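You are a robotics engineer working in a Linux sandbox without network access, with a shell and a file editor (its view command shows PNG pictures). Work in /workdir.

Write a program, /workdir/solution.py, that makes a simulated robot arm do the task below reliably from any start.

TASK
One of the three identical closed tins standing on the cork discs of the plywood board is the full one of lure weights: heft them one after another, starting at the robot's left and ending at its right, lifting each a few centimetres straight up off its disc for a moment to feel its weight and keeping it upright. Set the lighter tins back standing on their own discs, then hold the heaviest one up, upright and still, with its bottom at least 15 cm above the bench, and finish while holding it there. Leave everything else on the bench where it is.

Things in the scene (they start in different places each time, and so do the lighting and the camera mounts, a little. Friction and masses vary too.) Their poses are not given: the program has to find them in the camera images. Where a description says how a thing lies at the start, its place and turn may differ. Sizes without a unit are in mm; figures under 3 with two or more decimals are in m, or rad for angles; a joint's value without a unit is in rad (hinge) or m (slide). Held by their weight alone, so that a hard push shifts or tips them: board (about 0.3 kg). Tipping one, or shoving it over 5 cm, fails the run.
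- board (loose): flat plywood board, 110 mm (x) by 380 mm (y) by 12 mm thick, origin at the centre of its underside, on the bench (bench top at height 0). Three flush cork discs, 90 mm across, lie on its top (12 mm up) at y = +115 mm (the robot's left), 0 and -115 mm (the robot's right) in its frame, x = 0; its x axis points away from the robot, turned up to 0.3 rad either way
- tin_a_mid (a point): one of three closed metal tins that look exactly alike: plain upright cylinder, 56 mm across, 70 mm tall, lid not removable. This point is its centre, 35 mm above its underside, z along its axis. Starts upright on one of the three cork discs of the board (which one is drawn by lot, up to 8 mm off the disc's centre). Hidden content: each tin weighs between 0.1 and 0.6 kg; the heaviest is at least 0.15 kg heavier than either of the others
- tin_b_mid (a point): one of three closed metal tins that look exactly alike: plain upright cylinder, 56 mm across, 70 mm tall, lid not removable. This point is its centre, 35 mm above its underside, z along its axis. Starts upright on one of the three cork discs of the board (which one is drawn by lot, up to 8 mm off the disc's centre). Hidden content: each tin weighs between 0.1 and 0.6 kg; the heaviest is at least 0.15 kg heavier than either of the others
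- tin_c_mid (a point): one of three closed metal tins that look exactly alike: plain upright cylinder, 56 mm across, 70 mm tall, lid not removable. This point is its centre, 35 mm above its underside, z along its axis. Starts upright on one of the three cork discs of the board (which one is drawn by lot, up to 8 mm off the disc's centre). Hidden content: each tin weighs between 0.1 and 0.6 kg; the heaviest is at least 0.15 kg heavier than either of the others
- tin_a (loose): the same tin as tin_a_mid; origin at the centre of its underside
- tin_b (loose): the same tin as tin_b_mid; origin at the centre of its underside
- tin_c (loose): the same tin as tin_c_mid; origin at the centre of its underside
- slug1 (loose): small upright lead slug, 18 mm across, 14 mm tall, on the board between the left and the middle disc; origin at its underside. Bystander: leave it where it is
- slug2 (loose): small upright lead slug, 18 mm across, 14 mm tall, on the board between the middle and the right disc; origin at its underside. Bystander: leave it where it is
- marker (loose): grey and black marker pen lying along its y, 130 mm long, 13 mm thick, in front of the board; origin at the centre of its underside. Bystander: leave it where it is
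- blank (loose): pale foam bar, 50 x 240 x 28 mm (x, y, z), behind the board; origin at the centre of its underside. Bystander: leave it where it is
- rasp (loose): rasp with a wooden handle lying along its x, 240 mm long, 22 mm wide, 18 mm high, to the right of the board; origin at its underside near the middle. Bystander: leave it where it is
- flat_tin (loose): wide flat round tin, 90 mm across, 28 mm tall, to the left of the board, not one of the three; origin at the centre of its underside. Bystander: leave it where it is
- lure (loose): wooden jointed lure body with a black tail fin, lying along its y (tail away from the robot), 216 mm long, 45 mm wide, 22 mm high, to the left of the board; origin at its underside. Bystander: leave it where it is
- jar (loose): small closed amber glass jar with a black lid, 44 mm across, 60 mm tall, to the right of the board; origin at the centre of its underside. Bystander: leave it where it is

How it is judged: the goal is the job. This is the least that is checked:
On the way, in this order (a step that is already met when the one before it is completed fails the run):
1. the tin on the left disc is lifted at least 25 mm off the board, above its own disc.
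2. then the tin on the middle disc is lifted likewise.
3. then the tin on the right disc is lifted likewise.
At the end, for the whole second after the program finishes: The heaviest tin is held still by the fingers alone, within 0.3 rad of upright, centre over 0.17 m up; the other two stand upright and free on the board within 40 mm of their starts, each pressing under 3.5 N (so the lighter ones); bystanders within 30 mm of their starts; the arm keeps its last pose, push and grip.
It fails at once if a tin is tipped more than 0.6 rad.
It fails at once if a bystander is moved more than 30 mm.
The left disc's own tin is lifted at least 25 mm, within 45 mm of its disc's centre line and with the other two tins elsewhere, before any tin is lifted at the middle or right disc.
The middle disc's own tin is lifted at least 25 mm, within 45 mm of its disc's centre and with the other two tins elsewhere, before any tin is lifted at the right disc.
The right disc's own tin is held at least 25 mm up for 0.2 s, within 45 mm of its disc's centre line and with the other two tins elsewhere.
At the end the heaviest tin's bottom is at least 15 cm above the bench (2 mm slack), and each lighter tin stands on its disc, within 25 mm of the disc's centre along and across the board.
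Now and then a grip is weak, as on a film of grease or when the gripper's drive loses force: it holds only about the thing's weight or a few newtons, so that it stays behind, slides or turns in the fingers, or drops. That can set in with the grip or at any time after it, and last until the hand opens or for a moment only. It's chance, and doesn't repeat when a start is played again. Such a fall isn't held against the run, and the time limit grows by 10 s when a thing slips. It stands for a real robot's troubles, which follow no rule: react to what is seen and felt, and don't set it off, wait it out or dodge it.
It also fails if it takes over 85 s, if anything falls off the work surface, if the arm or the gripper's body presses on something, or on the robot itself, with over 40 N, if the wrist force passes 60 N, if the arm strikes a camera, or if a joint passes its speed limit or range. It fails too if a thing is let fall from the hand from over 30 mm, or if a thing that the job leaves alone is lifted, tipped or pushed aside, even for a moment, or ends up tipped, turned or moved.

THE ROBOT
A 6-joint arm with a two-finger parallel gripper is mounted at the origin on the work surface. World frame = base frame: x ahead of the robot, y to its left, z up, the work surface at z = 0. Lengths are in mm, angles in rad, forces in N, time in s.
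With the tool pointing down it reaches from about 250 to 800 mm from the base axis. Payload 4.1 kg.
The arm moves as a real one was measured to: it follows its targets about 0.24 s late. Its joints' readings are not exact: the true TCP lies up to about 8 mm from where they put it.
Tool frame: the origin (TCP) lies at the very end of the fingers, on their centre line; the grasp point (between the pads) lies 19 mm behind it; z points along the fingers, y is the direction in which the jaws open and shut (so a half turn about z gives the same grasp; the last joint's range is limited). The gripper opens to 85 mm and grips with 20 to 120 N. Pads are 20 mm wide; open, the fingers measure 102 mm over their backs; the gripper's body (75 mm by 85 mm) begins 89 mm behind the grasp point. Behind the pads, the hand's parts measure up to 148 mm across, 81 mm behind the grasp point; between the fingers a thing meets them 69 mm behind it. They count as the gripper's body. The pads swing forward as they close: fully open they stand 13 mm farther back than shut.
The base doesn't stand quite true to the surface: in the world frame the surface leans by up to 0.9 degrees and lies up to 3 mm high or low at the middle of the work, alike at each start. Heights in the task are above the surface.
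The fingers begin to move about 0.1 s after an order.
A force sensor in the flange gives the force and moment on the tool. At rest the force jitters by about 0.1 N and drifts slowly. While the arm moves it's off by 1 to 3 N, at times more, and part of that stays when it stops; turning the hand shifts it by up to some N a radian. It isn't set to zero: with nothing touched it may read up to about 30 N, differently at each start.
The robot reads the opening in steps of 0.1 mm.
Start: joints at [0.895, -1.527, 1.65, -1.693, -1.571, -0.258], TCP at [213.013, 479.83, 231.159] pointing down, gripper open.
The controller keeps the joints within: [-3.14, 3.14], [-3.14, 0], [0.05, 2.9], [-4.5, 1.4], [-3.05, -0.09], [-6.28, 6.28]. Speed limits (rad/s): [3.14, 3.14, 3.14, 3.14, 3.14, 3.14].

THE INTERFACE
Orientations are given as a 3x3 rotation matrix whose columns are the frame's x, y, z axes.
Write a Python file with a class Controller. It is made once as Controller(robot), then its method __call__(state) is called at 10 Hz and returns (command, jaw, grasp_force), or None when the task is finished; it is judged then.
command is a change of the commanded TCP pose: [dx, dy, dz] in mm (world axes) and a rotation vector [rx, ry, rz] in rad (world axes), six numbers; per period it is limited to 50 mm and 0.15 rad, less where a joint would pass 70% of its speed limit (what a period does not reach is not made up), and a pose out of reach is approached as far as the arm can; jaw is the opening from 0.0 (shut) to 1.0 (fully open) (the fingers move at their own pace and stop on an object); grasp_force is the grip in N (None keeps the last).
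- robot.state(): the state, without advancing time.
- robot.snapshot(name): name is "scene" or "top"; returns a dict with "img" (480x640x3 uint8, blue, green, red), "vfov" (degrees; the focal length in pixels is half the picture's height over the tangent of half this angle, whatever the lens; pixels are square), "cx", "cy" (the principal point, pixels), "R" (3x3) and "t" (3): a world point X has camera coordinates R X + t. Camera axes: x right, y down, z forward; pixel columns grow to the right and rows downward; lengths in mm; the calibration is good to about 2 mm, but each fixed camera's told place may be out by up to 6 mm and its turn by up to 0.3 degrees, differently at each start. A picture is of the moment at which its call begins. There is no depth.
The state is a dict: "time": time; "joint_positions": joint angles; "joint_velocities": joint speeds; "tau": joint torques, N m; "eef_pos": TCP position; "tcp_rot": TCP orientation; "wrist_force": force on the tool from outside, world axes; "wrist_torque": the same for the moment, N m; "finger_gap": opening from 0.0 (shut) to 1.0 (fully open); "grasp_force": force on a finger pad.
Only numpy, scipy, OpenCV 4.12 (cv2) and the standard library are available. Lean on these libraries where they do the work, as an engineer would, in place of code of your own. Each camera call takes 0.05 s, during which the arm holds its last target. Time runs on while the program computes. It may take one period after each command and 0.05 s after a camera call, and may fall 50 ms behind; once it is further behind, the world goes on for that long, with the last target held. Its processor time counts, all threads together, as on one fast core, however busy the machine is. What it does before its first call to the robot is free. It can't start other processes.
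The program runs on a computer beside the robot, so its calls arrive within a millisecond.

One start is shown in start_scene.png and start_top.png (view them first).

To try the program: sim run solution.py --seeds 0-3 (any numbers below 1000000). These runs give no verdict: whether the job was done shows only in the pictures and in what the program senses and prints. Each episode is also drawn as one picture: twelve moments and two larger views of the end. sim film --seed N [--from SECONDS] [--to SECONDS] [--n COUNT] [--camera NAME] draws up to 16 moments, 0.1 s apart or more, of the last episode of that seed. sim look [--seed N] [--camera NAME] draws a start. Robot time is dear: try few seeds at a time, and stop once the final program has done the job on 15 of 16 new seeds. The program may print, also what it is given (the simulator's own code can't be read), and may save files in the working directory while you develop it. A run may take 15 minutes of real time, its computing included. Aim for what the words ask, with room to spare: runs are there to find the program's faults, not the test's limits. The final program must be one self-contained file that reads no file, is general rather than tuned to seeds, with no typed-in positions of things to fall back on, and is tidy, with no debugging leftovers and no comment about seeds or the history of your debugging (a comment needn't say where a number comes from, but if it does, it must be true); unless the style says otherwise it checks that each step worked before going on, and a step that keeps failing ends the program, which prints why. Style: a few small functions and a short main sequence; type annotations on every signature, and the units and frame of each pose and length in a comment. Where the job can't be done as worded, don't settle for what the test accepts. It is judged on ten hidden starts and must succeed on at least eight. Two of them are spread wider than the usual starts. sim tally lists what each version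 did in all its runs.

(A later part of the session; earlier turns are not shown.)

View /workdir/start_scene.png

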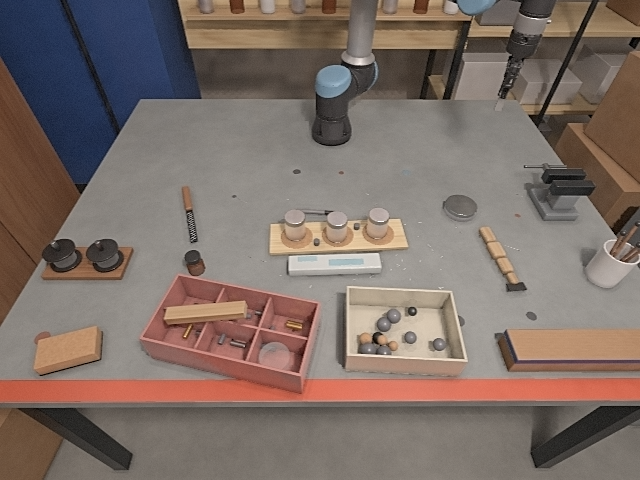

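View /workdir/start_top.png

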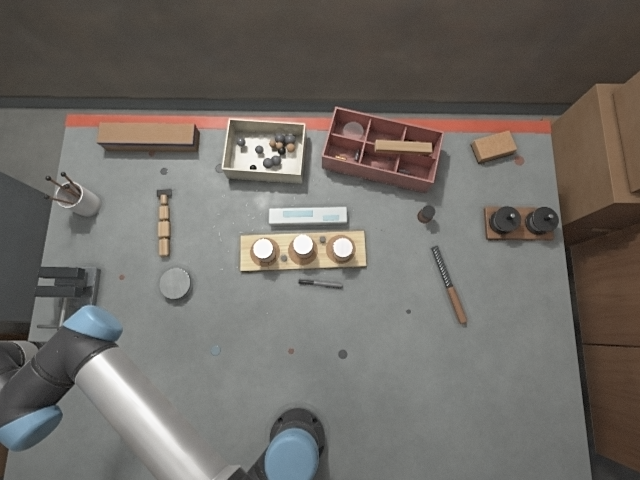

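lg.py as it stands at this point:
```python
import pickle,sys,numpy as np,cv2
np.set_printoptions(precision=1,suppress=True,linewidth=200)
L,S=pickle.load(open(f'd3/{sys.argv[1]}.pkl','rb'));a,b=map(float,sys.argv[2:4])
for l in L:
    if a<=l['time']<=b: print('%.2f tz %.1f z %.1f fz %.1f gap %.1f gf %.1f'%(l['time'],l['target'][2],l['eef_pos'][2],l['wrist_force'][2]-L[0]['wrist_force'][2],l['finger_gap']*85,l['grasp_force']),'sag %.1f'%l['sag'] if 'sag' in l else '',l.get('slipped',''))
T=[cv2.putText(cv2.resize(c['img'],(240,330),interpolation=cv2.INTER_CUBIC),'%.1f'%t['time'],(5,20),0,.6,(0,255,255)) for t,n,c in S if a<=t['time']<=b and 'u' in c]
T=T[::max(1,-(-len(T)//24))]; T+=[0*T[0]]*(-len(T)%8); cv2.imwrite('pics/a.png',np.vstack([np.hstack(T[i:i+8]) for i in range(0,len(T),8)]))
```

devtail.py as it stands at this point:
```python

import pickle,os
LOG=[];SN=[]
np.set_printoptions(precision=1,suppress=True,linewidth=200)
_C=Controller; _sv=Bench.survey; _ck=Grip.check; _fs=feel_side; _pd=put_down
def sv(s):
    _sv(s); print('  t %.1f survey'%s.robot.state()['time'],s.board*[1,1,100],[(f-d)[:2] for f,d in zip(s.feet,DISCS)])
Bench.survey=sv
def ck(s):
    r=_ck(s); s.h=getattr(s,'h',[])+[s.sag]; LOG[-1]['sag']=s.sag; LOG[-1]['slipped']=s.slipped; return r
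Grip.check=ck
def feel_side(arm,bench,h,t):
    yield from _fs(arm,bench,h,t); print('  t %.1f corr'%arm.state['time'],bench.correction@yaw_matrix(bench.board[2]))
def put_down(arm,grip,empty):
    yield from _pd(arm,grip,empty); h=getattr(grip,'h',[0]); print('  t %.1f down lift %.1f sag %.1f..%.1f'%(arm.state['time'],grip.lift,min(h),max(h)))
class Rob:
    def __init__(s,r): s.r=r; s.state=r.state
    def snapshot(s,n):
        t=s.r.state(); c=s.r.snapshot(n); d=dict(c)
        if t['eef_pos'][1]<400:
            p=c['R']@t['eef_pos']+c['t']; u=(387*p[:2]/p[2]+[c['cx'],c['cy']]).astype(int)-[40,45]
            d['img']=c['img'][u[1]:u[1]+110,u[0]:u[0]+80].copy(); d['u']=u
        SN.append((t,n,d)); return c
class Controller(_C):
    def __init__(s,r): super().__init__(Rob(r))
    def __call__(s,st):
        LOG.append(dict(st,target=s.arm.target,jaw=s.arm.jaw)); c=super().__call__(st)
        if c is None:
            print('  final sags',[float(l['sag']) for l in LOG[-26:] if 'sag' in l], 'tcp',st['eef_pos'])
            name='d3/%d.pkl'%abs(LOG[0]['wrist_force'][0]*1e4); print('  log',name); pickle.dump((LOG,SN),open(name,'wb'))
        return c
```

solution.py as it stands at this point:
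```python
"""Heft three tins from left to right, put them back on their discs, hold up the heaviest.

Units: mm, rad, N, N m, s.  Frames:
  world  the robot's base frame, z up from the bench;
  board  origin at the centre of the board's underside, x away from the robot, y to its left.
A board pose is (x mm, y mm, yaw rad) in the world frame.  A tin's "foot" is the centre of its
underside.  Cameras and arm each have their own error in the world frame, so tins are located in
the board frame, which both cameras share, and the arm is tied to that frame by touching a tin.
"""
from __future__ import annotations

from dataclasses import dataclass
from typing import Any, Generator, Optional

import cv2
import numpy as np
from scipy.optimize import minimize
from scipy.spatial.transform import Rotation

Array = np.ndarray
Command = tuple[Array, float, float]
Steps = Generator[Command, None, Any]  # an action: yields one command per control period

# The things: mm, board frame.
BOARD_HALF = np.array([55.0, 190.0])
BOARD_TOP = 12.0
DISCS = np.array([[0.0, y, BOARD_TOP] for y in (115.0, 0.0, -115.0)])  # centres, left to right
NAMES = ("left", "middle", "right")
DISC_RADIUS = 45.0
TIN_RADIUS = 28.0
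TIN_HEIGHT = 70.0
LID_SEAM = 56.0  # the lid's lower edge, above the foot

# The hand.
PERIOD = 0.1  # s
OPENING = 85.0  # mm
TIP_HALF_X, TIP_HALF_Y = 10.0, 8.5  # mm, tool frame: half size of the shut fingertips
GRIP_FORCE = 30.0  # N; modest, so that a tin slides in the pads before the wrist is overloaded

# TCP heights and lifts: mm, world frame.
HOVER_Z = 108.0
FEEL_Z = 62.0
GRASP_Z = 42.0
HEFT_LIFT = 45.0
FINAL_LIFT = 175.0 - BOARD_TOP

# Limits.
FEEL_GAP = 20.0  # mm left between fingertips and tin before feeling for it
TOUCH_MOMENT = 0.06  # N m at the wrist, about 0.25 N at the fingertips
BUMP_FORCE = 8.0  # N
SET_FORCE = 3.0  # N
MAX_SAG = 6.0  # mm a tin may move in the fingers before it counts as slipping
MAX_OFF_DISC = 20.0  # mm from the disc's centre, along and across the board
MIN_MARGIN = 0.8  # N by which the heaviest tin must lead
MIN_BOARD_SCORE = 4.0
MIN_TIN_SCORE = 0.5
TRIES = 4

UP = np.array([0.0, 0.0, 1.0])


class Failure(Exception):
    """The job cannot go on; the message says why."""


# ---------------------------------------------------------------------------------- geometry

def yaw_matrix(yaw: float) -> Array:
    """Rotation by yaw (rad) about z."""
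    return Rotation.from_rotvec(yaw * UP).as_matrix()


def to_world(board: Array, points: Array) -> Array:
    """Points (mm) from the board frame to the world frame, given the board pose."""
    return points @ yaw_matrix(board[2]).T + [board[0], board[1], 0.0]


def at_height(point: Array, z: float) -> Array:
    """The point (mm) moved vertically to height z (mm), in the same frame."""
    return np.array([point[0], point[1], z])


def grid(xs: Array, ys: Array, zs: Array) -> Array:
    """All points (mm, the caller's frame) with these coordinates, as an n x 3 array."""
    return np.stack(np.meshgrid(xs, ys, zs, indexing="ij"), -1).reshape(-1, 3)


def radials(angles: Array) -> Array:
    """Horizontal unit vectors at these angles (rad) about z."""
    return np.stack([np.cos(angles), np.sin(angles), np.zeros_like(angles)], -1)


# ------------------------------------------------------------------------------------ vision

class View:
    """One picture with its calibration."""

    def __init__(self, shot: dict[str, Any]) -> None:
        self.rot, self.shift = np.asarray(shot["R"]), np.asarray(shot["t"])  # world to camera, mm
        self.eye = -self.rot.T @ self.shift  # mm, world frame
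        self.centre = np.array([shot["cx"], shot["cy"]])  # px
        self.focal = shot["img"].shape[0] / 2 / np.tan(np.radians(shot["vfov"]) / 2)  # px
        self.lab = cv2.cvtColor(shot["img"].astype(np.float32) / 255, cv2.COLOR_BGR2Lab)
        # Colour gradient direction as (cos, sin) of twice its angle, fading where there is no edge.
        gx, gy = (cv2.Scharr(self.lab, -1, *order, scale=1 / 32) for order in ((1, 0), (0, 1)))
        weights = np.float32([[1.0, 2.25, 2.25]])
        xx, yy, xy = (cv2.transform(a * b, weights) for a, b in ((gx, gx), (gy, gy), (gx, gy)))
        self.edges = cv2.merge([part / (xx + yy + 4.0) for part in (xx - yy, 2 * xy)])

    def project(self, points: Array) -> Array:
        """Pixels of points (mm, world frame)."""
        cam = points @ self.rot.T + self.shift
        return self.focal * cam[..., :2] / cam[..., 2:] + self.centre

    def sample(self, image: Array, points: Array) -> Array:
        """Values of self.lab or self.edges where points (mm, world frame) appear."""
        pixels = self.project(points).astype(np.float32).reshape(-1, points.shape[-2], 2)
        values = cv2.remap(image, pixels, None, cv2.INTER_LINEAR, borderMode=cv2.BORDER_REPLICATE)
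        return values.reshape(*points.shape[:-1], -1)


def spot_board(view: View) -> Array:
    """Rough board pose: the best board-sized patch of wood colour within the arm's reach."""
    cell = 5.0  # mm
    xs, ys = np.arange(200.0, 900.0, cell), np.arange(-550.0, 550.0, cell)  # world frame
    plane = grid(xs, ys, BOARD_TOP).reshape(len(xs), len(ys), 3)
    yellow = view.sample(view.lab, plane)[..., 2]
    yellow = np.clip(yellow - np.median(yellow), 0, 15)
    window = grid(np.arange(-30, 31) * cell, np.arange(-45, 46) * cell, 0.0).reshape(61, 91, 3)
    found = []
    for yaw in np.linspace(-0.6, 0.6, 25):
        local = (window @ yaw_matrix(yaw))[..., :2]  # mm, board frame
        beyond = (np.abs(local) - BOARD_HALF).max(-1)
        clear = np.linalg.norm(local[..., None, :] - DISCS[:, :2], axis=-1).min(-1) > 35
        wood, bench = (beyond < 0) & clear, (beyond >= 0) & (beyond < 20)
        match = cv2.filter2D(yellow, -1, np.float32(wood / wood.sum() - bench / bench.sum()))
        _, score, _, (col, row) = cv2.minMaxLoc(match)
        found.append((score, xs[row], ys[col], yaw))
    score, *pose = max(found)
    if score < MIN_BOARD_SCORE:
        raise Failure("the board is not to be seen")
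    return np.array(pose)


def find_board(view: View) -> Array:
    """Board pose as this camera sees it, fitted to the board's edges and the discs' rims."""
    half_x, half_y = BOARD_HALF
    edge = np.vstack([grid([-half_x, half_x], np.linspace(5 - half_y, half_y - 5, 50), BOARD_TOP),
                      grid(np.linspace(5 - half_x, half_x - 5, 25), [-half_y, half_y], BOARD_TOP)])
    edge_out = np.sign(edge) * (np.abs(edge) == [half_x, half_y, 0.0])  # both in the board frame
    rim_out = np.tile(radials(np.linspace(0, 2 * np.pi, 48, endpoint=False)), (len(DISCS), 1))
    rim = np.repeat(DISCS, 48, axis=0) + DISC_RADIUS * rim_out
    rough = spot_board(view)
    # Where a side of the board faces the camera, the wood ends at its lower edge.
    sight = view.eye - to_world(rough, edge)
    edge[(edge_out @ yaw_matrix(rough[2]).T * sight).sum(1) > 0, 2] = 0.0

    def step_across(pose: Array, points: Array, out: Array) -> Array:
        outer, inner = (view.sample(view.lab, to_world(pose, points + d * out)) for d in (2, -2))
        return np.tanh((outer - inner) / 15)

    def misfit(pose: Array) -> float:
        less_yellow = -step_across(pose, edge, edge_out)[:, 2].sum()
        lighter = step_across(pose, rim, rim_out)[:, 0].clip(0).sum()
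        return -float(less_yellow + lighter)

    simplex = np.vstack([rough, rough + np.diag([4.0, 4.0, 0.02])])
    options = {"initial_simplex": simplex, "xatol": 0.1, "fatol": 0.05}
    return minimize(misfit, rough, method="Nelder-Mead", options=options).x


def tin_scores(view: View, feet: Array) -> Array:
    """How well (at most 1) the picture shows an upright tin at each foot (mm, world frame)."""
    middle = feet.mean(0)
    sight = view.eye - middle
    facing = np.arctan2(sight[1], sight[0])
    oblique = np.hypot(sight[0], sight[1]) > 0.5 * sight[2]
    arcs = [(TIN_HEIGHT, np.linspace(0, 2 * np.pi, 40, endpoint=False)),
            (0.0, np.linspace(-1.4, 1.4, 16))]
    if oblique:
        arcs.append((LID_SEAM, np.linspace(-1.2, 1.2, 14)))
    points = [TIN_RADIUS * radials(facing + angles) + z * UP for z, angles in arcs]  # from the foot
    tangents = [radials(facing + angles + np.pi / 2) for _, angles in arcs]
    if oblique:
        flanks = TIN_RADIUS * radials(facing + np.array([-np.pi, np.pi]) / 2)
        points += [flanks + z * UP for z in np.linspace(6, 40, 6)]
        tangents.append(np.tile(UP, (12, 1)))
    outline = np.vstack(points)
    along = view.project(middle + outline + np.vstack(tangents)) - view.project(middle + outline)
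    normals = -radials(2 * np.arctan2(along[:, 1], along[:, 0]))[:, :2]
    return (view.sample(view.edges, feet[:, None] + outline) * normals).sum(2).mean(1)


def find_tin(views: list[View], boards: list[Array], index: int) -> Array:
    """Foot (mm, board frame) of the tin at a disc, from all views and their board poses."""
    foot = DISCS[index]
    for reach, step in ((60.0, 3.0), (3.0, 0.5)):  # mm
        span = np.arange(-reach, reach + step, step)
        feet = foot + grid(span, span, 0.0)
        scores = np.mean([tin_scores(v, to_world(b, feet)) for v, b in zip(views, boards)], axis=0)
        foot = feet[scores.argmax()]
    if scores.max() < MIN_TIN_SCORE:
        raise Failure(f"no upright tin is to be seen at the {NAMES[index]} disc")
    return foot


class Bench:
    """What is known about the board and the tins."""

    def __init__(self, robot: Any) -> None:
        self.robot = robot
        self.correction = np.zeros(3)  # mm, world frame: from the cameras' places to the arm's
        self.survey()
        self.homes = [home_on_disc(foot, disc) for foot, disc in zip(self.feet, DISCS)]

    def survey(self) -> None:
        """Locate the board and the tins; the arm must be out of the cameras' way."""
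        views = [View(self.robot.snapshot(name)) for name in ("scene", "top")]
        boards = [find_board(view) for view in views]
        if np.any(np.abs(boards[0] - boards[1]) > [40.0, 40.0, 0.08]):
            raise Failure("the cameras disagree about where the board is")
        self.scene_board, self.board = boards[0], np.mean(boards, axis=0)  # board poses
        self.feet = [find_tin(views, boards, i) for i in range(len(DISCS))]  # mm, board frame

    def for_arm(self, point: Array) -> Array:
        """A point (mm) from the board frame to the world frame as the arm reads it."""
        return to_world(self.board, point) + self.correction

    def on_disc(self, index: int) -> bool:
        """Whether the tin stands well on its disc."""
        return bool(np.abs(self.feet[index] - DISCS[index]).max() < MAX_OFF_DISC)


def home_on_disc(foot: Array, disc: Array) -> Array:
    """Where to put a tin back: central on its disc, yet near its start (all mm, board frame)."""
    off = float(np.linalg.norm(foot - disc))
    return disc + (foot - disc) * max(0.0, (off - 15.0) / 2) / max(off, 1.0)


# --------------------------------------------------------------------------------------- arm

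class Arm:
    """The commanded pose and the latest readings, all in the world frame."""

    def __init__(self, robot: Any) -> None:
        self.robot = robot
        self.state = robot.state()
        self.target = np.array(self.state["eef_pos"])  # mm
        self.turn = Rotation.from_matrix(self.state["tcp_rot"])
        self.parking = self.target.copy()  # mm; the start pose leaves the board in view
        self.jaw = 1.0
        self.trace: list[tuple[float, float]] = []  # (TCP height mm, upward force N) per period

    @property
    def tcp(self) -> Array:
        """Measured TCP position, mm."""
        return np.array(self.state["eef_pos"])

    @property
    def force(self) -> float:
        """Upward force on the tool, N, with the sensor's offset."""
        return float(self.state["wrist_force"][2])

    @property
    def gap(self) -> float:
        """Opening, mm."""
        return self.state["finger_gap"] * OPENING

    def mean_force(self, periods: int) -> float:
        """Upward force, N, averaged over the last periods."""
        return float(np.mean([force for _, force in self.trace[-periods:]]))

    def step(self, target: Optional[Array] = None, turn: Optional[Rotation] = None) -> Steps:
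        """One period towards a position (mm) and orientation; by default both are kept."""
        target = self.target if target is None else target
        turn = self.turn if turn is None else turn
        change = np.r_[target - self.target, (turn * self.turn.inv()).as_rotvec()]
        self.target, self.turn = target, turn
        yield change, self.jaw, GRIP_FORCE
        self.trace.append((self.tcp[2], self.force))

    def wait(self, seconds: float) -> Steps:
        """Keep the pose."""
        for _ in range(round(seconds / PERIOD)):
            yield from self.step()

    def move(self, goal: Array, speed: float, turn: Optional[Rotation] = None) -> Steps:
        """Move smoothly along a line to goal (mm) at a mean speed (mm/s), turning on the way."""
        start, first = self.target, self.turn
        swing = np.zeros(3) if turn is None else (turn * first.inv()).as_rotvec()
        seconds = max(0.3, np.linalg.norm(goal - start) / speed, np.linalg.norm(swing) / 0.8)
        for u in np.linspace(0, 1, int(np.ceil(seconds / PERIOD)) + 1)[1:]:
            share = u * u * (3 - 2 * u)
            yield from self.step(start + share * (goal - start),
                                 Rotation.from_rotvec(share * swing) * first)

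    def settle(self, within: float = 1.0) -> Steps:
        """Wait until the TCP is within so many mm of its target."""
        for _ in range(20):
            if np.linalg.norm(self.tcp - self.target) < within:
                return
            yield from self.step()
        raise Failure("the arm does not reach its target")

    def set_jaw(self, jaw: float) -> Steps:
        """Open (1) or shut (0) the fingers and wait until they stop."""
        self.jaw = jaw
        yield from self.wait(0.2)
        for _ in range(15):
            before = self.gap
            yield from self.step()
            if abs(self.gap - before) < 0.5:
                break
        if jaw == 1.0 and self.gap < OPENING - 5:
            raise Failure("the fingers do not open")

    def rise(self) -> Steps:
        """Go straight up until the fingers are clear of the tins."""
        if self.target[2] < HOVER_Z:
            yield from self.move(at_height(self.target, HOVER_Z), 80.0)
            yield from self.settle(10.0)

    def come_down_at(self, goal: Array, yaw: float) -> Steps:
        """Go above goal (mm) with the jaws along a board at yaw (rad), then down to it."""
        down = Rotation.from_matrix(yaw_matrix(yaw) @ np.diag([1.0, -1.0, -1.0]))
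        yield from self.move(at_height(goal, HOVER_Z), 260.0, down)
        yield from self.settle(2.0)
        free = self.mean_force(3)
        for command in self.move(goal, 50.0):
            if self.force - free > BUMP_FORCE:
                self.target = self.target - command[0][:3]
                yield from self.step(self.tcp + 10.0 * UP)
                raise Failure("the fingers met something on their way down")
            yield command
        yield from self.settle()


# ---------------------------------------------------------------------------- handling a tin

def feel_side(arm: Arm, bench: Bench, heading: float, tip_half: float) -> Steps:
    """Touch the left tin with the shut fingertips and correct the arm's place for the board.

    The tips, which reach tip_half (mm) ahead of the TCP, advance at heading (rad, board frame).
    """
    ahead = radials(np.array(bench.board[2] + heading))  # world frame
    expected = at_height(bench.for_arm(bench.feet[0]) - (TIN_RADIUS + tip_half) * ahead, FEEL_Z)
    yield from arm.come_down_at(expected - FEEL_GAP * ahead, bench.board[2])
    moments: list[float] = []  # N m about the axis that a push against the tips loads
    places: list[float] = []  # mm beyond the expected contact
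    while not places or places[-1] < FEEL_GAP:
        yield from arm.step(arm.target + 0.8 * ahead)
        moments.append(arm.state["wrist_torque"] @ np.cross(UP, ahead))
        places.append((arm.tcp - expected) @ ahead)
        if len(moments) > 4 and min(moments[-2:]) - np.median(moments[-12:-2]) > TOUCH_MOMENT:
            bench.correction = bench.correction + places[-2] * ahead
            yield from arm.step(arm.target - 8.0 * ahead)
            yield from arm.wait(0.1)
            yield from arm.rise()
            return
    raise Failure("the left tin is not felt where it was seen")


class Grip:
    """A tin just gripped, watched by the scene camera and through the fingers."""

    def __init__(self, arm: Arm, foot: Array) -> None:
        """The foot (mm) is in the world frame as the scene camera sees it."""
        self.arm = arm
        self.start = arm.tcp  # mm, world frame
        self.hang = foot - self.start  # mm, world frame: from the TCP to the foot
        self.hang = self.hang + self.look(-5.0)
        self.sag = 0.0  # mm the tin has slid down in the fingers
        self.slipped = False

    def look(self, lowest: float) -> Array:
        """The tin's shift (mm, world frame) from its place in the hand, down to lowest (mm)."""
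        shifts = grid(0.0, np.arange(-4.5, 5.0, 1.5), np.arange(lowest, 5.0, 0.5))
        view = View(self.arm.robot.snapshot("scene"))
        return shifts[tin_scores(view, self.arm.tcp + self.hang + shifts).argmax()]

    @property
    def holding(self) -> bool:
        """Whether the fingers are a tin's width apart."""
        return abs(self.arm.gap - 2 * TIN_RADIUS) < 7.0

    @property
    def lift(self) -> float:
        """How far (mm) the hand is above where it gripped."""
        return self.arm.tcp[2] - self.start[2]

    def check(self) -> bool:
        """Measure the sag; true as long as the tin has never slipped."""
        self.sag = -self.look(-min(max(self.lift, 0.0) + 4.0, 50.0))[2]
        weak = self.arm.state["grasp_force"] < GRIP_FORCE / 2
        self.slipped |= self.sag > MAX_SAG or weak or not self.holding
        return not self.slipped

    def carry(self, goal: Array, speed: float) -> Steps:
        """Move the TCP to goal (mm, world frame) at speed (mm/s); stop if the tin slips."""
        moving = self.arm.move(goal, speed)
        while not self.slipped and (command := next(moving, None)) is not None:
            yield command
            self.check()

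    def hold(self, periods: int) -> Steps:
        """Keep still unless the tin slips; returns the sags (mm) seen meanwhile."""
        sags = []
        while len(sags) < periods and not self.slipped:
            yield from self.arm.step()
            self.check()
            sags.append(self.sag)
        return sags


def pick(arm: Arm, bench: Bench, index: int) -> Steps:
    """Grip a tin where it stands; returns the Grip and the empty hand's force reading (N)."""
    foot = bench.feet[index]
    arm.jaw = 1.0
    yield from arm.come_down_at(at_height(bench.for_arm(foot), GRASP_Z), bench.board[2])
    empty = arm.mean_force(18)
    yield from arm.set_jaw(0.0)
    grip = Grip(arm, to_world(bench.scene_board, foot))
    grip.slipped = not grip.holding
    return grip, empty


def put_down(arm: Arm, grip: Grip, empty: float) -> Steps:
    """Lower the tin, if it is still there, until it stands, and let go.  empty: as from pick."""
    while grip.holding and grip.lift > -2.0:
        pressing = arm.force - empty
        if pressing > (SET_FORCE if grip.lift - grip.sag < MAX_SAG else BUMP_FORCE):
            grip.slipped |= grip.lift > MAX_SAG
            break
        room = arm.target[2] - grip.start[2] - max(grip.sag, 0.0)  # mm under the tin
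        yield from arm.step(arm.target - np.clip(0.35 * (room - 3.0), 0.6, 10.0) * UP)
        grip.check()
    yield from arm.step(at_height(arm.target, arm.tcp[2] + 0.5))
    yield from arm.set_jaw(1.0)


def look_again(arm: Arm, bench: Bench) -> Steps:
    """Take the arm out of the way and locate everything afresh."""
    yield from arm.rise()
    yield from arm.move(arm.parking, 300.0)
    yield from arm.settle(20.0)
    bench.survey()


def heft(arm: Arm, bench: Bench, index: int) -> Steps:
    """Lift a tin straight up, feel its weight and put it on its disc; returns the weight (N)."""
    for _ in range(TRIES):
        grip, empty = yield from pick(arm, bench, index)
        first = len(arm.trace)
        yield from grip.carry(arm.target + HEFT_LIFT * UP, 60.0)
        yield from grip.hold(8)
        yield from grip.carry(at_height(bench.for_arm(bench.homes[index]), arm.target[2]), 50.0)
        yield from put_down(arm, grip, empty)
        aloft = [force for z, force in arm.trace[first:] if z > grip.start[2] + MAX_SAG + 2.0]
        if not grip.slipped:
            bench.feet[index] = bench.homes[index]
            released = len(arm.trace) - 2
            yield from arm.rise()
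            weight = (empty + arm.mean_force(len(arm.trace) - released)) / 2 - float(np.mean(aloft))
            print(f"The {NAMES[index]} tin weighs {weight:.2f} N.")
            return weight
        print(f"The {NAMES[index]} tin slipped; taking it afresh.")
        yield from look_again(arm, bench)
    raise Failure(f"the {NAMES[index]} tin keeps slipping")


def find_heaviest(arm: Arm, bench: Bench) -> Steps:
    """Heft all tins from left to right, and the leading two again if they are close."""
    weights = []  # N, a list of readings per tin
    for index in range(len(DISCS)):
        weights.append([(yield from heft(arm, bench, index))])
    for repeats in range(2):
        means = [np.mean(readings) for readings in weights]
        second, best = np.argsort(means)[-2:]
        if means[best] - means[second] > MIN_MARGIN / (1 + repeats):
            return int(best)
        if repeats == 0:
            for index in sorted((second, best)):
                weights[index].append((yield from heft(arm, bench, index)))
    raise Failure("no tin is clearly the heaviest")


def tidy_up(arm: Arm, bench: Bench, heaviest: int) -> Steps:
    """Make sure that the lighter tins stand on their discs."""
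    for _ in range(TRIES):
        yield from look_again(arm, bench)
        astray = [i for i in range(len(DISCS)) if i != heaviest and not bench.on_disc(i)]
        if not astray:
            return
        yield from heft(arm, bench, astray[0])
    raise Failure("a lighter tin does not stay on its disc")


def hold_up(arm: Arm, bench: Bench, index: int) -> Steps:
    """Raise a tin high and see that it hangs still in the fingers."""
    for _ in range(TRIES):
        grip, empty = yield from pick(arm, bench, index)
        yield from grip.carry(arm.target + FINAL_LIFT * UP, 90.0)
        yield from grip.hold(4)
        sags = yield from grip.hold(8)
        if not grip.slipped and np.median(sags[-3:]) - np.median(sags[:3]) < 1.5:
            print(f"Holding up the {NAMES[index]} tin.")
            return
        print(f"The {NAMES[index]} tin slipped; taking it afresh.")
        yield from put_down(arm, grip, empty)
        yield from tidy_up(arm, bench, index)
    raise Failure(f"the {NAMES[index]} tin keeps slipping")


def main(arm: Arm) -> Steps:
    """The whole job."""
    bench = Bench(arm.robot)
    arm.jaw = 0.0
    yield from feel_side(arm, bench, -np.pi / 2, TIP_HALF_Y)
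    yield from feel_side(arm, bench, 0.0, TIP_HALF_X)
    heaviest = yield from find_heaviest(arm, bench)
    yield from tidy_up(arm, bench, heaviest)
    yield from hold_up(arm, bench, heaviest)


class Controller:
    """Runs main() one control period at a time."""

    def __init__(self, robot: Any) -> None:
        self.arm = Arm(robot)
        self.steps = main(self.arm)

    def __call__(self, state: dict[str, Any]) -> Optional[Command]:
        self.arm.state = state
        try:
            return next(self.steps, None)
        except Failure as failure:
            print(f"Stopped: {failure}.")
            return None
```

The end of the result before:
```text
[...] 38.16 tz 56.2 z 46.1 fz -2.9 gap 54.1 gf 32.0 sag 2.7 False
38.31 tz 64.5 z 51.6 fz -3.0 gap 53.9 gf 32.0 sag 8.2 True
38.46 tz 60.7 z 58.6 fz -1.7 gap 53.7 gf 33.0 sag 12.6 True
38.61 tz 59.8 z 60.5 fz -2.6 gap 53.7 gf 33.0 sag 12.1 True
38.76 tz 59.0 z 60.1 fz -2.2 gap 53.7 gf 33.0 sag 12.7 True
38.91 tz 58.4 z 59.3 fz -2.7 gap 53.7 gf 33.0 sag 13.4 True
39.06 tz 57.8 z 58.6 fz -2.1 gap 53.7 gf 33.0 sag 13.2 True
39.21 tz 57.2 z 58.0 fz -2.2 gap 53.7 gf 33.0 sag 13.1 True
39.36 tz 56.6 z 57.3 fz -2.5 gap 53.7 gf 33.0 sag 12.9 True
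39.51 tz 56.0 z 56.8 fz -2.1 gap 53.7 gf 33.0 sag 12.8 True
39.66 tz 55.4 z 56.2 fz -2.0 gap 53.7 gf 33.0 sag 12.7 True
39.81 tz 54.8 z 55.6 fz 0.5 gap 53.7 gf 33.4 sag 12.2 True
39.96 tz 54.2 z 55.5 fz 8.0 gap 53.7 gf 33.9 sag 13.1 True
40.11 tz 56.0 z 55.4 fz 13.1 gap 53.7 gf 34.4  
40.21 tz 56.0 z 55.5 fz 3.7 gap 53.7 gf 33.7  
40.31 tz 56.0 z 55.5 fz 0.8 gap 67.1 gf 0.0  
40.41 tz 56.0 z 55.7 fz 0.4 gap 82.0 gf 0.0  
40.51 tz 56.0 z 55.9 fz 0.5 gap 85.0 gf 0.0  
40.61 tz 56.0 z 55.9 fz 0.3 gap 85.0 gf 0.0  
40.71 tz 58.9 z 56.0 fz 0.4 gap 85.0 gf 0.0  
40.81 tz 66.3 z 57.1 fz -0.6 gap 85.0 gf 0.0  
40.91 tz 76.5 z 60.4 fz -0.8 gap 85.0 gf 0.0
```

```bash
cd /workdir; cat > replay.py <<'E'
import pickle,glob,numpy as np,sys,io,contextlib
import solution as S
from scipy.ndimage import gaussian_filter
np.set_printoptions(precision=1,suppress=True,linewidth=220)
class Rob:
    def __init__(s,L,SN): s.L=L; s.it=iter(SN)
    def state(s): return s.L[0]
    def snapshot(s,n):
        t,m,c=next(s.it); assert m==n
        if 'u' in c:
            im=np.full((480,640,3),128,np.uint8);u=c['u'];im[u[1]:u[1]+110,u[0]:u[0]+80]=c['img'];c=dict(c,img=im)
        s.last=c; return c
G=[]
_i=S.Grip.__init__;_l=S.Grip.look
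def init(s,arm,foot): s.foot=foot; s.fr=[]; G.append(s); _i(s,arm,foot)
def look(s,lo):
    r=_l(s,lo); s.fr.append((s.arm.robot.last,s.foot+s.arm.tcp-s.start,s.lift)); return r
S.Grip.__init__=init;S.Grip.look=look
for f in sorted(glob.glob('d3/*.pkl')):
    L,SN=pickle.load(open(f,'rb')); c=S.Controller(Rob(L,SN)); G.clear()
    with contextlib.redirect_stdout(io.StringIO()):
        for l in L: c(l)
    print(f)
    for g in G:
        o=[]
        for c,foot,lift in g.fr:
            ys=np.arange(-6,6.1,1.);zs=np.arange(-50,10,.5)
            sc=S.tin_scores(S.View(c),foot+S.grid(0.,ys,zs)).reshape(len(ys),-1)
            sm=gaussian_filter(sc,(1,4),mode='nearest'); i,j=np.unravel_index(sm.argmax(),sm.shape)
            o.append([zs[sc.max(0).argmax()],zs[j],ys[i],100*sm.max(),100*(sm.max()-sm.max(0)[abs(zs-zs[j])>10].max())])
        o=np.array(o); print(' ',g.slipped,int(max(x[2] for x in g.fr)),'first',o[0,:2],'min',o.min(0),'max',o.max(0),'sd',o[:,:2].std(0))
E
python3 replay.py
```

```text
d3/176558.pkl
  False 44 first [-2.  -2.5] min [-4.  -3.5 -2.  58.7 19.3] max [-1.5 -2.   0.  66.7 33.7] sd [0.7 0.5]
  False 44 first [ 0.5 -0.5] min [-2.  -2.  -1.  56.7 15.5] max [ 0.5 -0.5  2.  66.9 29.8] sd [0.7 0.4]
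  False 44 first [-1.  0.] min [-2.5 -1.5  1.  57.1 20.6] max [ 1.5  0.5  3.  64.5 35.5] sd [1.1 0.8]
  False 162 first [0. 0.] min [-2.  -2.   0.  59.4 21.6] max [ 1.   0.5  1.  71.7 43. ] sd [0.9 0.8]
d3/32346.pkl
  False 44 first [-2.  -1.5] min [-3.5 -3.5 -3.  37.7  5.1] max [ 0.5  0.   5.  51.7 22.6] sd [1.1 1. ]
  False 44 first [-2. -1.] min [-3.5 -3.  -3.  32.8  1.1] max [ 3.5  2.   4.  47.5 22.6] sd [1.5 1.1]
  False 44 first [2.5 2. ] min [-1.  -0.5 -1.  35.5  0.5] max [ 2.5  2.5  3.  45.9 23.2] sd [0.8 0.6]
  False 162 first [1. 1.] min [-3.  -2.5 -2.  34.4  3.5] max [ 2.5  1.5  3.  48.5 27.1] sd [1.6 1.3]
d3/41589.pkl
  False 44 first [-2.  -1.5] min [-3.  -2.5 -2.  53.3 15.8] max [-1.  -1.   0.  63.3 27. ] sd [0.5 0.4]
  True 0 first [-0.5  0. ] min [-1.  -0.5  1.  61.5 23.7] max [ 2.   2.   3.  64.4 27.1] sd [0.9 0.8]
  False 44 first [0. 0.] min [-1.  -0.5 -2.  48.8 19.6] max [ 0.5  0.5  3.  64.8 30. ] sd [0.4 0.4]
  False 44 first [-0.5 -0.5] min [-1.5 -1.5  2.  46.1 16.5] max [ 1.   0.5  3.  57.4 29.8] sd [0.7 0.4]
  False 162 first [-0.5 -0.5] min [-2.  -2.  -2.  38.  13.9] max [ 0.5  0.5  2.  59.8 30.3] sd [0.8 0.8]
d3/75514.pkl
  False 44 first [-3.  -2.5] min [-3.5 -3.  -2.  49.8 11.8] max [-1.  -1.5  1.  64.3 25.5] sd [0.5 0.4]
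  False 44 first [-1.5 -0.5] min [-2.  -1.5 -1.  52.2 12.5] max [ 1.   0.5  2.  63.9 33.1] sd [0.8 0.6]
  True 18 first [-1.5 -1. ] min [-15.  -14.5   2.   57.9  15.7] max [-1.  -1.   3.  63.1 21.8] sd [5.3 5.3]
  False 44 first [-1.  -0.5] min [-1.5 -1.5  2.  58.1 16.7] max [ 0.5  0.5  4.  65.2 34.5] sd [0.6 0.5]
  False 162 first [-1.  -0.5] min [-2.5 -2.  -1.  54.3 14.3] max [-0.5 -0.5  0.  66.3 34. ] sd [0.6 0.6]
```

```bash
cd /workdir; python3 lg.py 32346 27.5 31.2 >/dev/null; cp pics/a.png pics/b.png; python3 lg.py 32346 53 58.5 > /dev/null; python3 -c "
import cv2,numpy as np
cv2.imwrite('pics/a.png',np.vstack([cv2.imread('pics/b.png')[:660],cv2.imread('pics/a.png')[:660]]))"
```

View /workdir/pics/a.png

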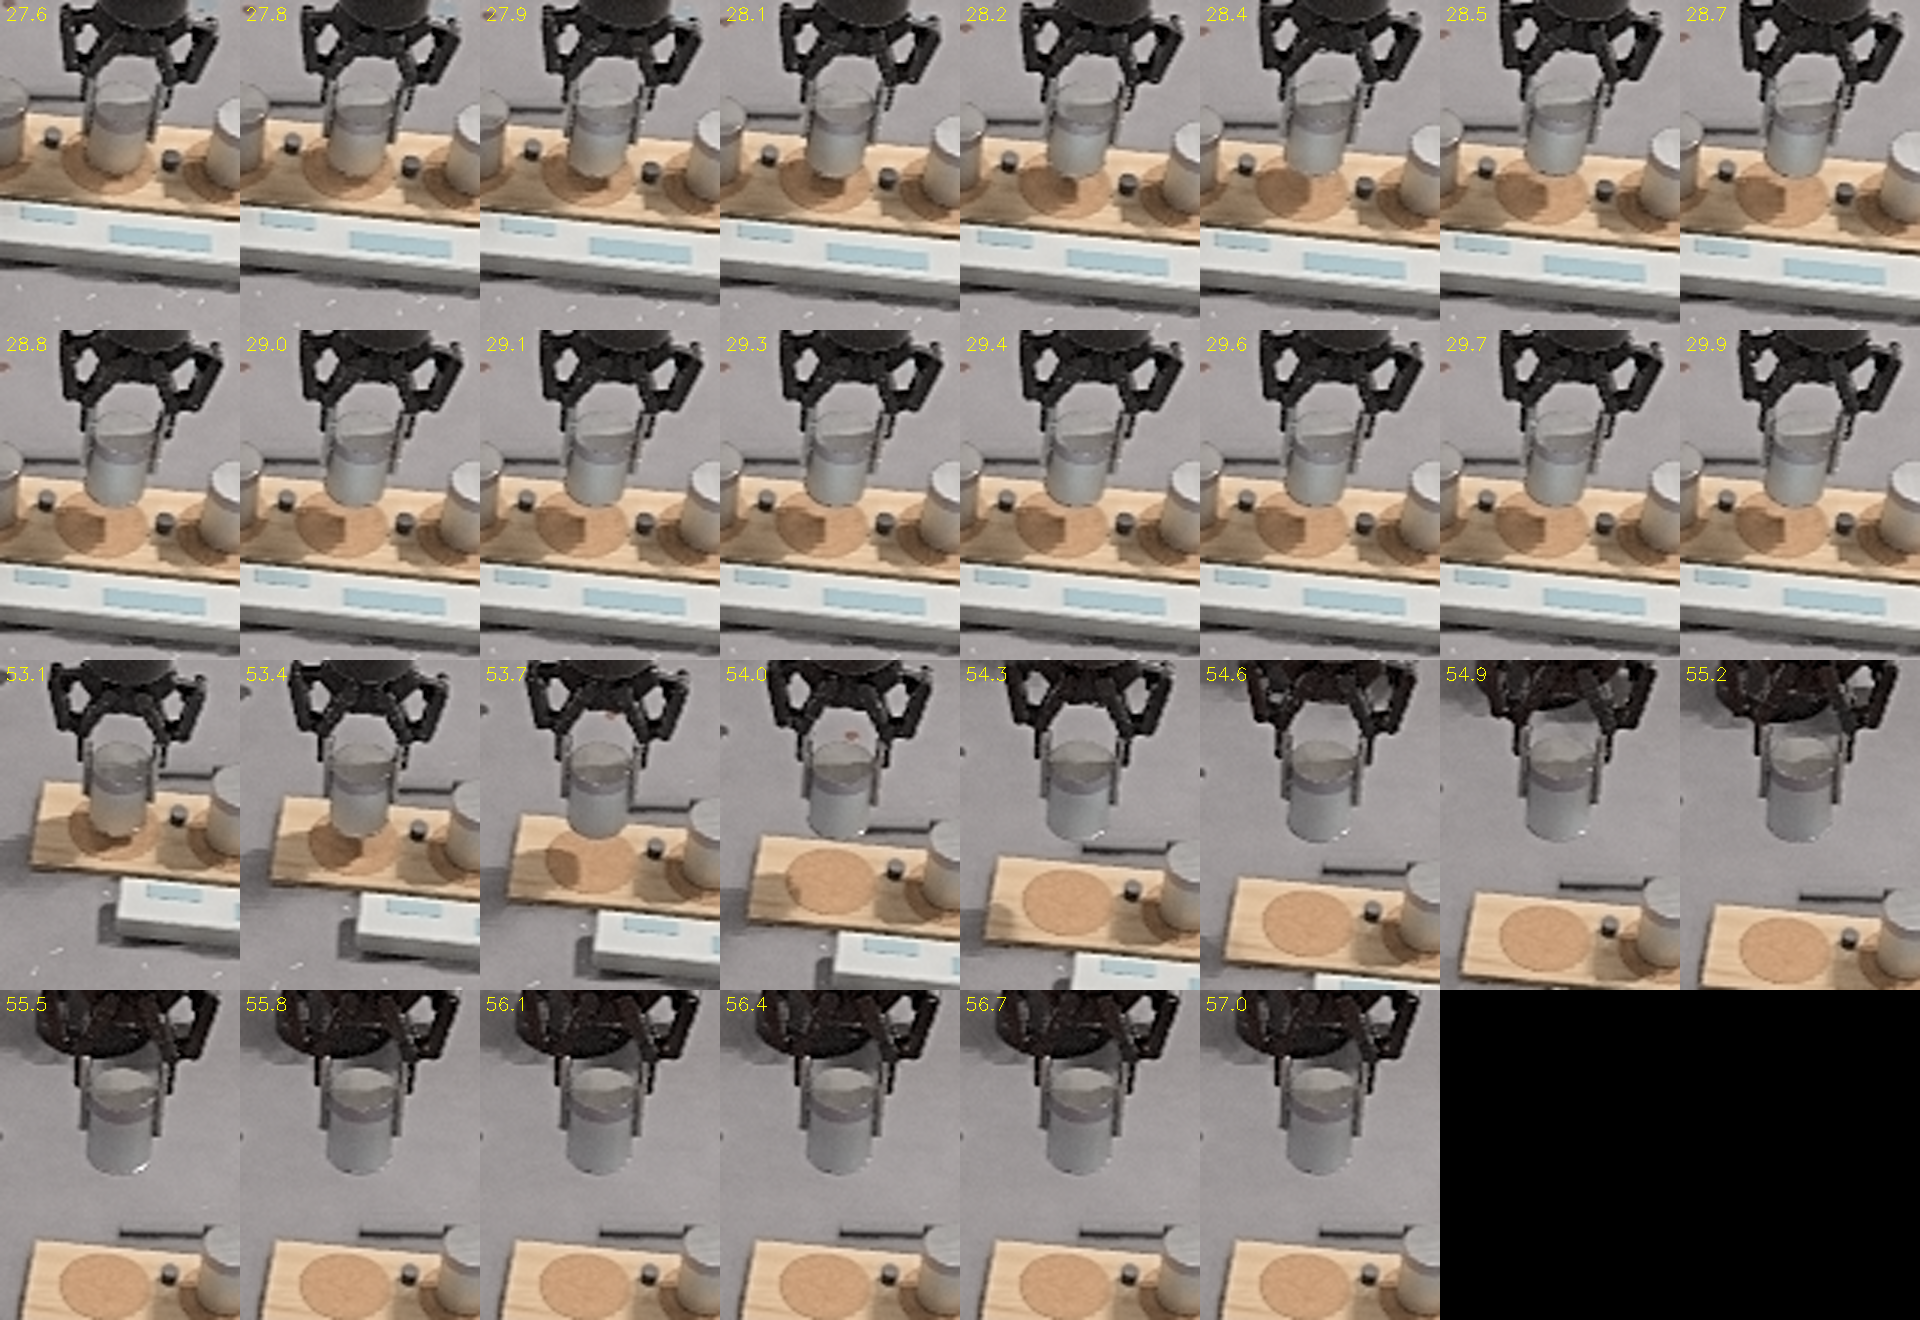

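```bash
cd /workdir; sed '/^for f in sorted/,$d' replay.py > rp2.py; cat >> rp2.py <<'E'
from solution import *
def parts(view,feet,seam):
    middle=feet.mean(0);sight=view.eye-middle;facing=np.arctan2(sight[1],sight[0]);out=[]
    for z,a in[(70,np.linspace(-1.3,1.3,16)),(70,np.pi+np.linspace(-1.3,1.3,16)),(0,np.linspace(-1.3,1.3,16)),(seam,np.linspace(-1.2,1.2,16))]:
        o=28*radials(facing+a)+z*UP;t=radials(facing+a+np.pi/2)
        al=view.project(middle+o+t)-view.project(middle+o);n=-radials(2*np.arctan2(al[:,1],al[:,0]))[:,:2]
        out.append((view.sample(view.edges,feet[:,None]+o)*n).sum(2).mean(1))
    return np.array(out+[tin_scores(view,feet)])
ys=np.arange(-6,6.1,1.5);zs=np.arange(-50,6,.5);D={}
for f in sorted(glob.glob('d3/*.pkl')):
    L,SN=pickle.load(open(f,'rb')); c=S.Controller(Rob(L,SN)); G.clear()
    with contextlib.redirect_stdout(io.StringIO()):
        for l in L: c(l)
    D[f]=[(parts(View(c),foot+grid(0.,ys,zs),58).reshape(5,len(ys),-1),lift) for g in G if not g.slipped for c,foot,lift in g.fr if lift>8]
for w in[(0,0,0,0,1),(1,1,1,1,0),(1,.5,1,1,0),(1,.5,2,1,0),(1,0,2,1,0),(1,1,2,1,0),(1,1,3,1,0),(0,0,.3,0,1),(0,0,.2,.1,1)]:
    w=np.array(w)/sum(w);s=''
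    for f,fr in D.items():
        m=[];z=[]
        for p,lift in fr:
            sc=gaussian_filter(np.tensordot(w,p,1),(0,3),mode='nearest').max(0)
            m.append(sc[zs>-7].max()-sc[(zs<-10)&(zs>-lift-4)].max());z.append(zs[zs>-7][sc[zs>-7].argmax()])
        s+='| %.2f %.2f z %.1f %.1f '%(min(m),np.percentile(m,10),min(z),max(z))
    print(w,s)
E
python3 rp2.py
```

```text
[0. 0. 0. 0. 1.] | 0.27 0.31 z -4.0 0.5 | 0.03 0.10 z -3.5 2.5 | 0.18 0.22 z -3.0 1.0 | 0.22 0.26 z -3.0 0.5 
[0.2 0.2 0.2 0.2 0. ] | 0.30 0.33 z -4.0 0.0 | 0.00 0.09 z -3.5 3.0 | 0.19 0.26 z -3.0 0.0 | 0.23 0.30 z -3.5 0.5 
[0.3 0.1 0.3 0.3 0. ] | 0.27 0.30 z -4.0 0.0 | 0.01 0.08 z -4.0 3.0 | 0.21 0.25 z -3.5 0.5 | 0.23 0.29 z -3.5 1.5 
[0.2 0.1 0.4 0.2 0. ] | 0.23 0.27 z -4.0 1.0 | 0.04 0.08 z -3.5 3.5 | 0.17 0.23 z -3.0 1.0 | 0.19 0.29 z -3.0 2.0 
[0.2 0.  0.5 0.2 0. ] | 0.19 0.25 z -3.5 1.5 | 0.02 0.07 z -4.0 5.5 | 0.16 0.22 z -3.5 1.5 | 0.18 0.28 z -3.0 5.0 
[0.2 0.2 0.4 0.2 0. ] | 0.26 0.30 z -4.0 1.0 | 0.04 0.11 z -3.5 3.5 | 0.16 0.25 z -3.0 1.0 | 0.22 0.29 z -3.0 1.0 
[0.2 0.2 0.5 0.2 0. ] | 0.23 0.27 z -3.5 1.5 | 0.06 0.11 z -3.5 4.0 | 0.14 0.24 z -3.0 1.5 | 0.19 0.29 z -3.0 2.0 
[0.  0.  0.2 0.  0.8] | 0.23 0.28 z -3.5 1.5 | 0.06 0.11 z -3.0 3.5 | 0.19 0.21 z -2.5 1.5 | 0.20 0.26 z -2.5 1.0 
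[0.  0.  0.2 0.1 0.8] | 0.24 0.28 z -4.0 1.0 | 0.03 0.11 z -3.0 3.0 | 0.20 0.23 z -2.5 1.5 | 0.20 0.26 z -3.0 1.0
```

```bash
cd /workdir; python3 - <<'E'
s=open('solution.py').read()
def rep(a,b):
    global s
    assert s.count(a)==1,a
    s=s.replace(a,b)
rep("from dataclasses import dataclass\n","")
rep("from scipy.optimize","from scipy.ndimage import gaussian_filter1d\nfrom scipy.optimize")
rep('''def tin_scores(view: View, feet: Array) -> Array:
    """How well (at most 1) the picture shows an upright tin at each foot (mm, world frame)."""
''','''def tin_scores(view: View, feet: Array, lean: Rotation = Rotation.identity()) -> Array:
    """How well (at most 1) the picture shows a tin at each foot (mm, world frame).

    The tin is upright, or turned about its foot by lean (world frame).
    """
''')
rep("(0.0, np.linspace(-1.4, 1.4, 16))]","(0.0, np.linspace(-1.4, 1.4, 28 if oblique else 16))]")
rep('''    outline = np.vstack(points)
    along = view.project(middle + outline + np.vstack(tangents)) - view.project(middle + outline)
''','''    outline, course = lean.apply(np.vstack(points)), lean.apply(np.vstack(tangents))
    along = view.project(middle + outline + course) - view.project(middle + outline)
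''')
a=s.index("    def __init__(self, arm: Arm, foot: Array)");b=s.index("    @property\n    def holding")
s=s[:a]+'''    def __init__(self, arm: Arm, foot: Array) -> None:
        """The foot (mm) is in the world frame as the scene camera sees it."""
        self.arm = arm
        self.start = arm.tcp  # mm, world frame
        self.hang = foot - self.start  # mm, world frame: from the TCP to the foot
        self.sags = [0.0]  # mm the tin has slid down in the fingers, one per look
        self.slipped = not self.holding

'''+s[b:]
a=s.index("    def check(self)");b=s.index("    def carry(")
s=s[:a]+'''    def match(self, view: View, sags: Array, lean: Rotation = Rotation.identity()) -> Array:
        """The picture's score for each sag (mm) of the tin, leaning about its centre."""
        centre = TIN_HEIGHT / 2 * UP
        foot = self.arm.tcp + self.hang + centre - lean.apply(centre)
        scores = tin_scores(view, foot + grid(0.0, np.arange(-6.0, 7.0, 1.5), -sags), lean)
        return gaussian_filter1d(scores.reshape(-1, len(sags)), 3.0, mode="nearest").max(0)

    def check(self) -> None:
        """Measure the sag and note if the grip is failing."""
        sags = np.arange(-5.0, np.clip(self.lift + 4.0, 4.0, 50.0), 0.5)
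        scores = self.match(View(self.arm.robot.snapshot("scene")), sags)
        jump = np.minimum(np.abs(sags - self.sags[-1]) / 10.0, 1.0)
        self.sags.append(float(sags[np.argmax(scores - 0.04 * jump)]))
        allowed = MAX_SAG + 0.03 * self.lift  # the camera's error grows with the distance moved
        weak = self.arm.state["grasp_force"] < GRIP_FORCE / 2
        self.slipped |= min(self.sags[-2:]) > allowed or weak or not self.holding

    def upright(self) -> bool:
        """Whether the tin looks upright rather than turned about the line between the pads."""
        view = View(self.arm.robot.snapshot("scene"))
        axis = self.arm.turn.apply([0.0, 1.0, 0.0])
        sags = self.sags[-1] + np.arange(-12.0, 12.0, 0.5)
        back, straight, forward = (self.match(view, sags, Rotation.from_rotvec(a * axis)).max()
                                   for a in (-0.35, 0.0, 0.35))
        return bool(straight > max(back, forward) - 0.02)

'''+s[b:]
a=s.index("    def hold(self");b=s.index("def pick(")
s=s[:a]+'''    def hold(self, periods: int) -> Steps:
        """Keep still; stop if the tin slips."""
        for _ in range(periods):
            if not self.slipped:
                yield from self.arm.step()
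                self.check()

    def hangs_still(self) -> Steps:
        """Returns whether the tin comes to hang upright for a second without creeping."""
        for _ in range(3):
            yield from self.hold(8)
            if self.slipped:
                break
            if np.mean(self.sags[-3:]) - np.mean(self.sags[-8:-5]) < 1.0 and self.upright():
                return True
        return False


'''+s[b:]
rep('''    grip = Grip(arm, to_world(bench.scene_board, foot))
    grip.slipped = not grip.holding
    return grip, empty
''','''    return Grip(arm, to_world(bench.scene_board, foot)), empty
''')
a=s.index("        pressing = arm.force - empty");b=s.index("        grip.check()\n    yield from arm.step(at")
s=s[:a]+'''        sag = max(0.0, *grip.sags[-2:])
        if arm.force - empty > (SET_FORCE if grip.lift - sag < MAX_SAG else BUMP_FORCE):
            grip.slipped |= grip.lift > MAX_SAG
            break
        room = arm.target[2] - grip.start[2] - sag  # mm under the tin
        yield from arm.step(arm.target - np.clip(0.4 * (room - 1.5), 0.6, 10.0) * UP)
'''+s[b:]
rep('''        yield from grip.hold(4)
        sags = yield from grip.hold(8)
        if not grip.slipped and np.median(sags[-3:]) - np.median(sags[:3]) < 1.5:
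''','''        yield from grip.hold(3)
        if (yield from grip.hangs_still()):
''')
rep("yield from grip.hold(8)\n        yield from grip.carry(at","yield from grip.hold(6)\n        yield from grip.carry(at")
rep("arm.target + 0.8 * ahead","arm.target + 1.0 * ahead")
open('solution.py','w').write(s)
s=open('devtail.py').read()
rep("s.h=getattr(s,'h',[])+[s.sag]; LOG[-1]['sag']=s.sag;","s.h=s.sags; LOG[-1]['sag']=s.sags[-1];")
s+='''
_up=Grip.upright
def up(s):
    v=View(s.arm.robot.snapshot('scene'));ax=s.arm.turn.apply([0,1.,0]);g=s.sags[-1]+np.arange(-12,12,.5)
    print('  lean scores',[round(float(s.match(v,g,Rotation.from_rotvec(a*ax)).max()),2) for a in(-.35,-.18,0,.18,.35)]); return _up(s)
Grip.upright=up
'''
open('devtail.py','w').write(s)
E
cat solution.py devtail.py > dev.py
cp solution.py sv.py; sed -i 's/^    if score < MIN_BOARD_SCORE:/    print("B%.1f"%score,end=" ")\n&/; s/^    if scores.max() < MIN_TIN_SCORE:/    print("T%.2f"%scores.max(),end=" ")\n&/' sv.py; cat >> sv.py <<'E'
def main(arm):
    b=Bench(arm.robot); print(b.board.round(2).tolist(),(2*(b.scene_board-b.board)).round(2).tolist(),[(f-d)[:2].tolist() for f,d in zip(b.feet,DISCS)]); yield from arm.step()
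E
sim run sv.py --seeds 100-129 | grep -E '^ +B|Stop|Error'
```

```text
    B9.1 B10.0 T0.79 T0.71 T0.72 [440.93, 6.44, -0.27] [-0.08, 11.82, -0.0] [[1.0, 9.5], [3.0, -4.5], [6.5, -18.0]]
    B10.4 B9.7 T0.63 T0.70 T0.72 [625.02, 5.78, 0.06] [4.89, 1.9, 0.01] [[-15.0, 11.0], [6.0, -4.5], [-15.5, -33.5]]
    B9.8 B9.3 T0.83 T0.82 T0.72 [436.17, -20.7, -0.12] [-9.13, -4.62, 0.01] [[-1.0, -3.0], [4.5, -3.5], [4.5, -28.0]]
    B10.4 B10.6 T0.68 T0.70 T0.75 [553.7, 33.43, 0.22] [2.1, -16.06, 0.01] [[-5.0, 2.0], [0.5, -3.0], [-8.0, -11.0]]
    B9.3 B9.9 T0.74 T0.75 T0.77 [549.52, 138.86, -0.22] [10.25, -1.08, 0.0] [[2.0, 8.5], [2.0, 1.5], [14.5, -29.0]]
    B9.3 B9.6 T0.70 T0.75 T0.74 [500.98, 10.28, 0.01] [-16.21, -10.17, 0.02] [[2.0, 25.5], [-11.5, 0.0], [-0.5, -3.5]]
    B9.5 B9.7 T0.66 T0.73 T0.66 [582.1, -67.49, -0.02] [-0.87, 2.18, 0.01] [[11.5, 32.5], [-1.5, -3.5], [-1.5, -6.0]]
    B10.5 B11.2 T0.74 T0.72 T0.72 [515.64, -93.6, 0.14] [8.58, 5.59, 0.01] [[1.0, -3.0], [-13.0, 2.5], [-4.0, -2.5]]
    B9.6 B10.4 T0.79 T0.82 T0.81 [497.49, -6.63, -0.09] [-5.47, 4.41, -0.0] [[6.5, 13.0], [1.0, 1.5], [4.5, -13.5]]
    B10.0 B10.0 T0.68 T0.75 T0.78 [580.32, -1.24, -0.1] [4.82, 15.99, 0.01] [[4.5, 9.0], [1.5, 4.0], [3.0, -3.5]]
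    B10.2 B10.1 T0.72 T0.72 T0.66 [476.18, -35.18, 0.0] [20.64, 2.61, -0.0] [[-4.0, 9.0], [-2.0, -3.0], [-5.0, -15.0]]
    B10.0 B10.4 T0.73 T0.73 T0.73 [525.24, -160.32, 0.1] [0.34, 9.93, 0.01] [[3.0, -6.5], [-0.5, -5.0], [9.5, -14.0]]
    B9.7 B9.4 T0.68 T0.74 T0.73 [502.56, -8.71, -0.28] [2.75, -8.66, 0.0] [[1.0, 28.5], [0.5, 2.0], [1.0, -7.0]]
    B9.7 B10.7 T0.75 T0.76 T0.74 [471.79, -97.37, 0.07] [-7.46, -1.35, 0.02] [[-1.0, 3.0], [-4.0, 1.0], [-1.5, -9.0]]
    B9.2 B7.9 T0.61 T0.68 T0.62 [549.01, -175.49, 0.13] [2.98, 12.36, 0.02] [[10.5, 26.5], [6.0, -3.0], [-4.0, -23.5]]
    B9.9 B9.2 T0.74 T0.75 T0.75 [515.35, 23.33, 0.2] [6.89, -8.26, 0.01] [[-2.5, 17.0], [-1.0, -1.5], [1.5, -4.0]]
    B9.3 B9.0 T0.77 T0.81 T0.78 [531.06, 73.73, 0.27] [3.37, -2.8, 0.01] [[10.0, 25.0], [-1.0, -1.0], [5.5, -2.5]]
    B9.6 B10.0 T0.68 T0.71 T0.69 [511.36, -98.89, -0.08] [-0.57, -4.62, 0.02] [[-1.0, 15.0], [9.5, -3.5], [14.5, -5.5]]
    B9.3 B9.8 T0.73 T0.69 T0.72 [458.75, 122.31, -0.17] [-2.06, -6.11, 0.01] [[-8.5, -3.5], [0.5, 4.5], [7.5, -15.5]]
    B10.3 B10.5 T0.74 T0.79 T0.78 [542.51, 75.16, -0.21] [-4.92, -9.82, 0.0] [[3.0, -7.0], [1.5, 3.5], [-2.5, 0.5]]
    B10.2 B9.6 T0.80 T0.78 T0.76 [599.25, -184.35, 0.09] [3.47, 4.51, 0.0] [[-3.5, 13.0], [6.0, 1.0], [-6.5, -28.0]]
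    B9.9 B10.6 T0.79 T0.82 T0.77 [456.77, -36.58, 0.05] [5.08, 11.87, 0.02] [[-1.5, 1.5], [-0.5, -6.0], [7.5, -0.5]]
    B10.4 B8.5 T0.75 T0.77 T0.75 [597.58, -26.29, -0.18] [11.65, 4.64, 0.0] [[3.0, 17.0], [4.5, 5.0], [-5.5, -21.0]]
    B10.0 B11.0 T0.77 T0.73 T0.72 [517.21, -128.49, -0.19] [-4.61, -2.94, -0.0] [[-1.5, 3.0], [5.5, 5.0], [-3.0, -2.5]]
    B9.6 B9.9 T0.73 T0.73 T0.71 [499.06, 135.91, 0.15] [-13.37, 9.79, 0.01] [[-0.5, 9.5], [0.5, -4.0], [-0.5, -9.0]]
    B10.8 B9.3 T0.61 T0.65 T0.63 [564.19, 39.08, -0.19] [4.49, -3.54, 0.0] [[-5.5, 13.5], [-4.0, -2.5], [-2.5, 4.5]]
    B8.8 B10.1 T0.57 T0.62 T0.63 [415.24, 192.78, 0.29] [-4.42, 11.19, 0.01] [[-0.5, -6.0], [3.5, -6.5], [13.0, -26.5]]
    B10.1 B10.3 T0.68 T0.65 T0.68 [515.11, -183.56, 0.25] [-6.17, -2.34, 0.01] [[0.0, 0.0], [-2.0, -5.5], [7.5, -1.5]]
    B10.2 B10.0 T0.74 T0.81 T0.79 [561.08, 52.48, -0.05] [1.53, 4.09, 0.0] [[0.5, 11.0], [1.0, -2.5], [-1.0, -23.5]]
    B10.1 B10.8 T0.76 T0.76 T0.77 [450.36, -141.13, 0.24] [6.47, -5.54, 0.0] [[3.0, 1.0], [4.5, -4.0], [0.0, -8.5]]
```

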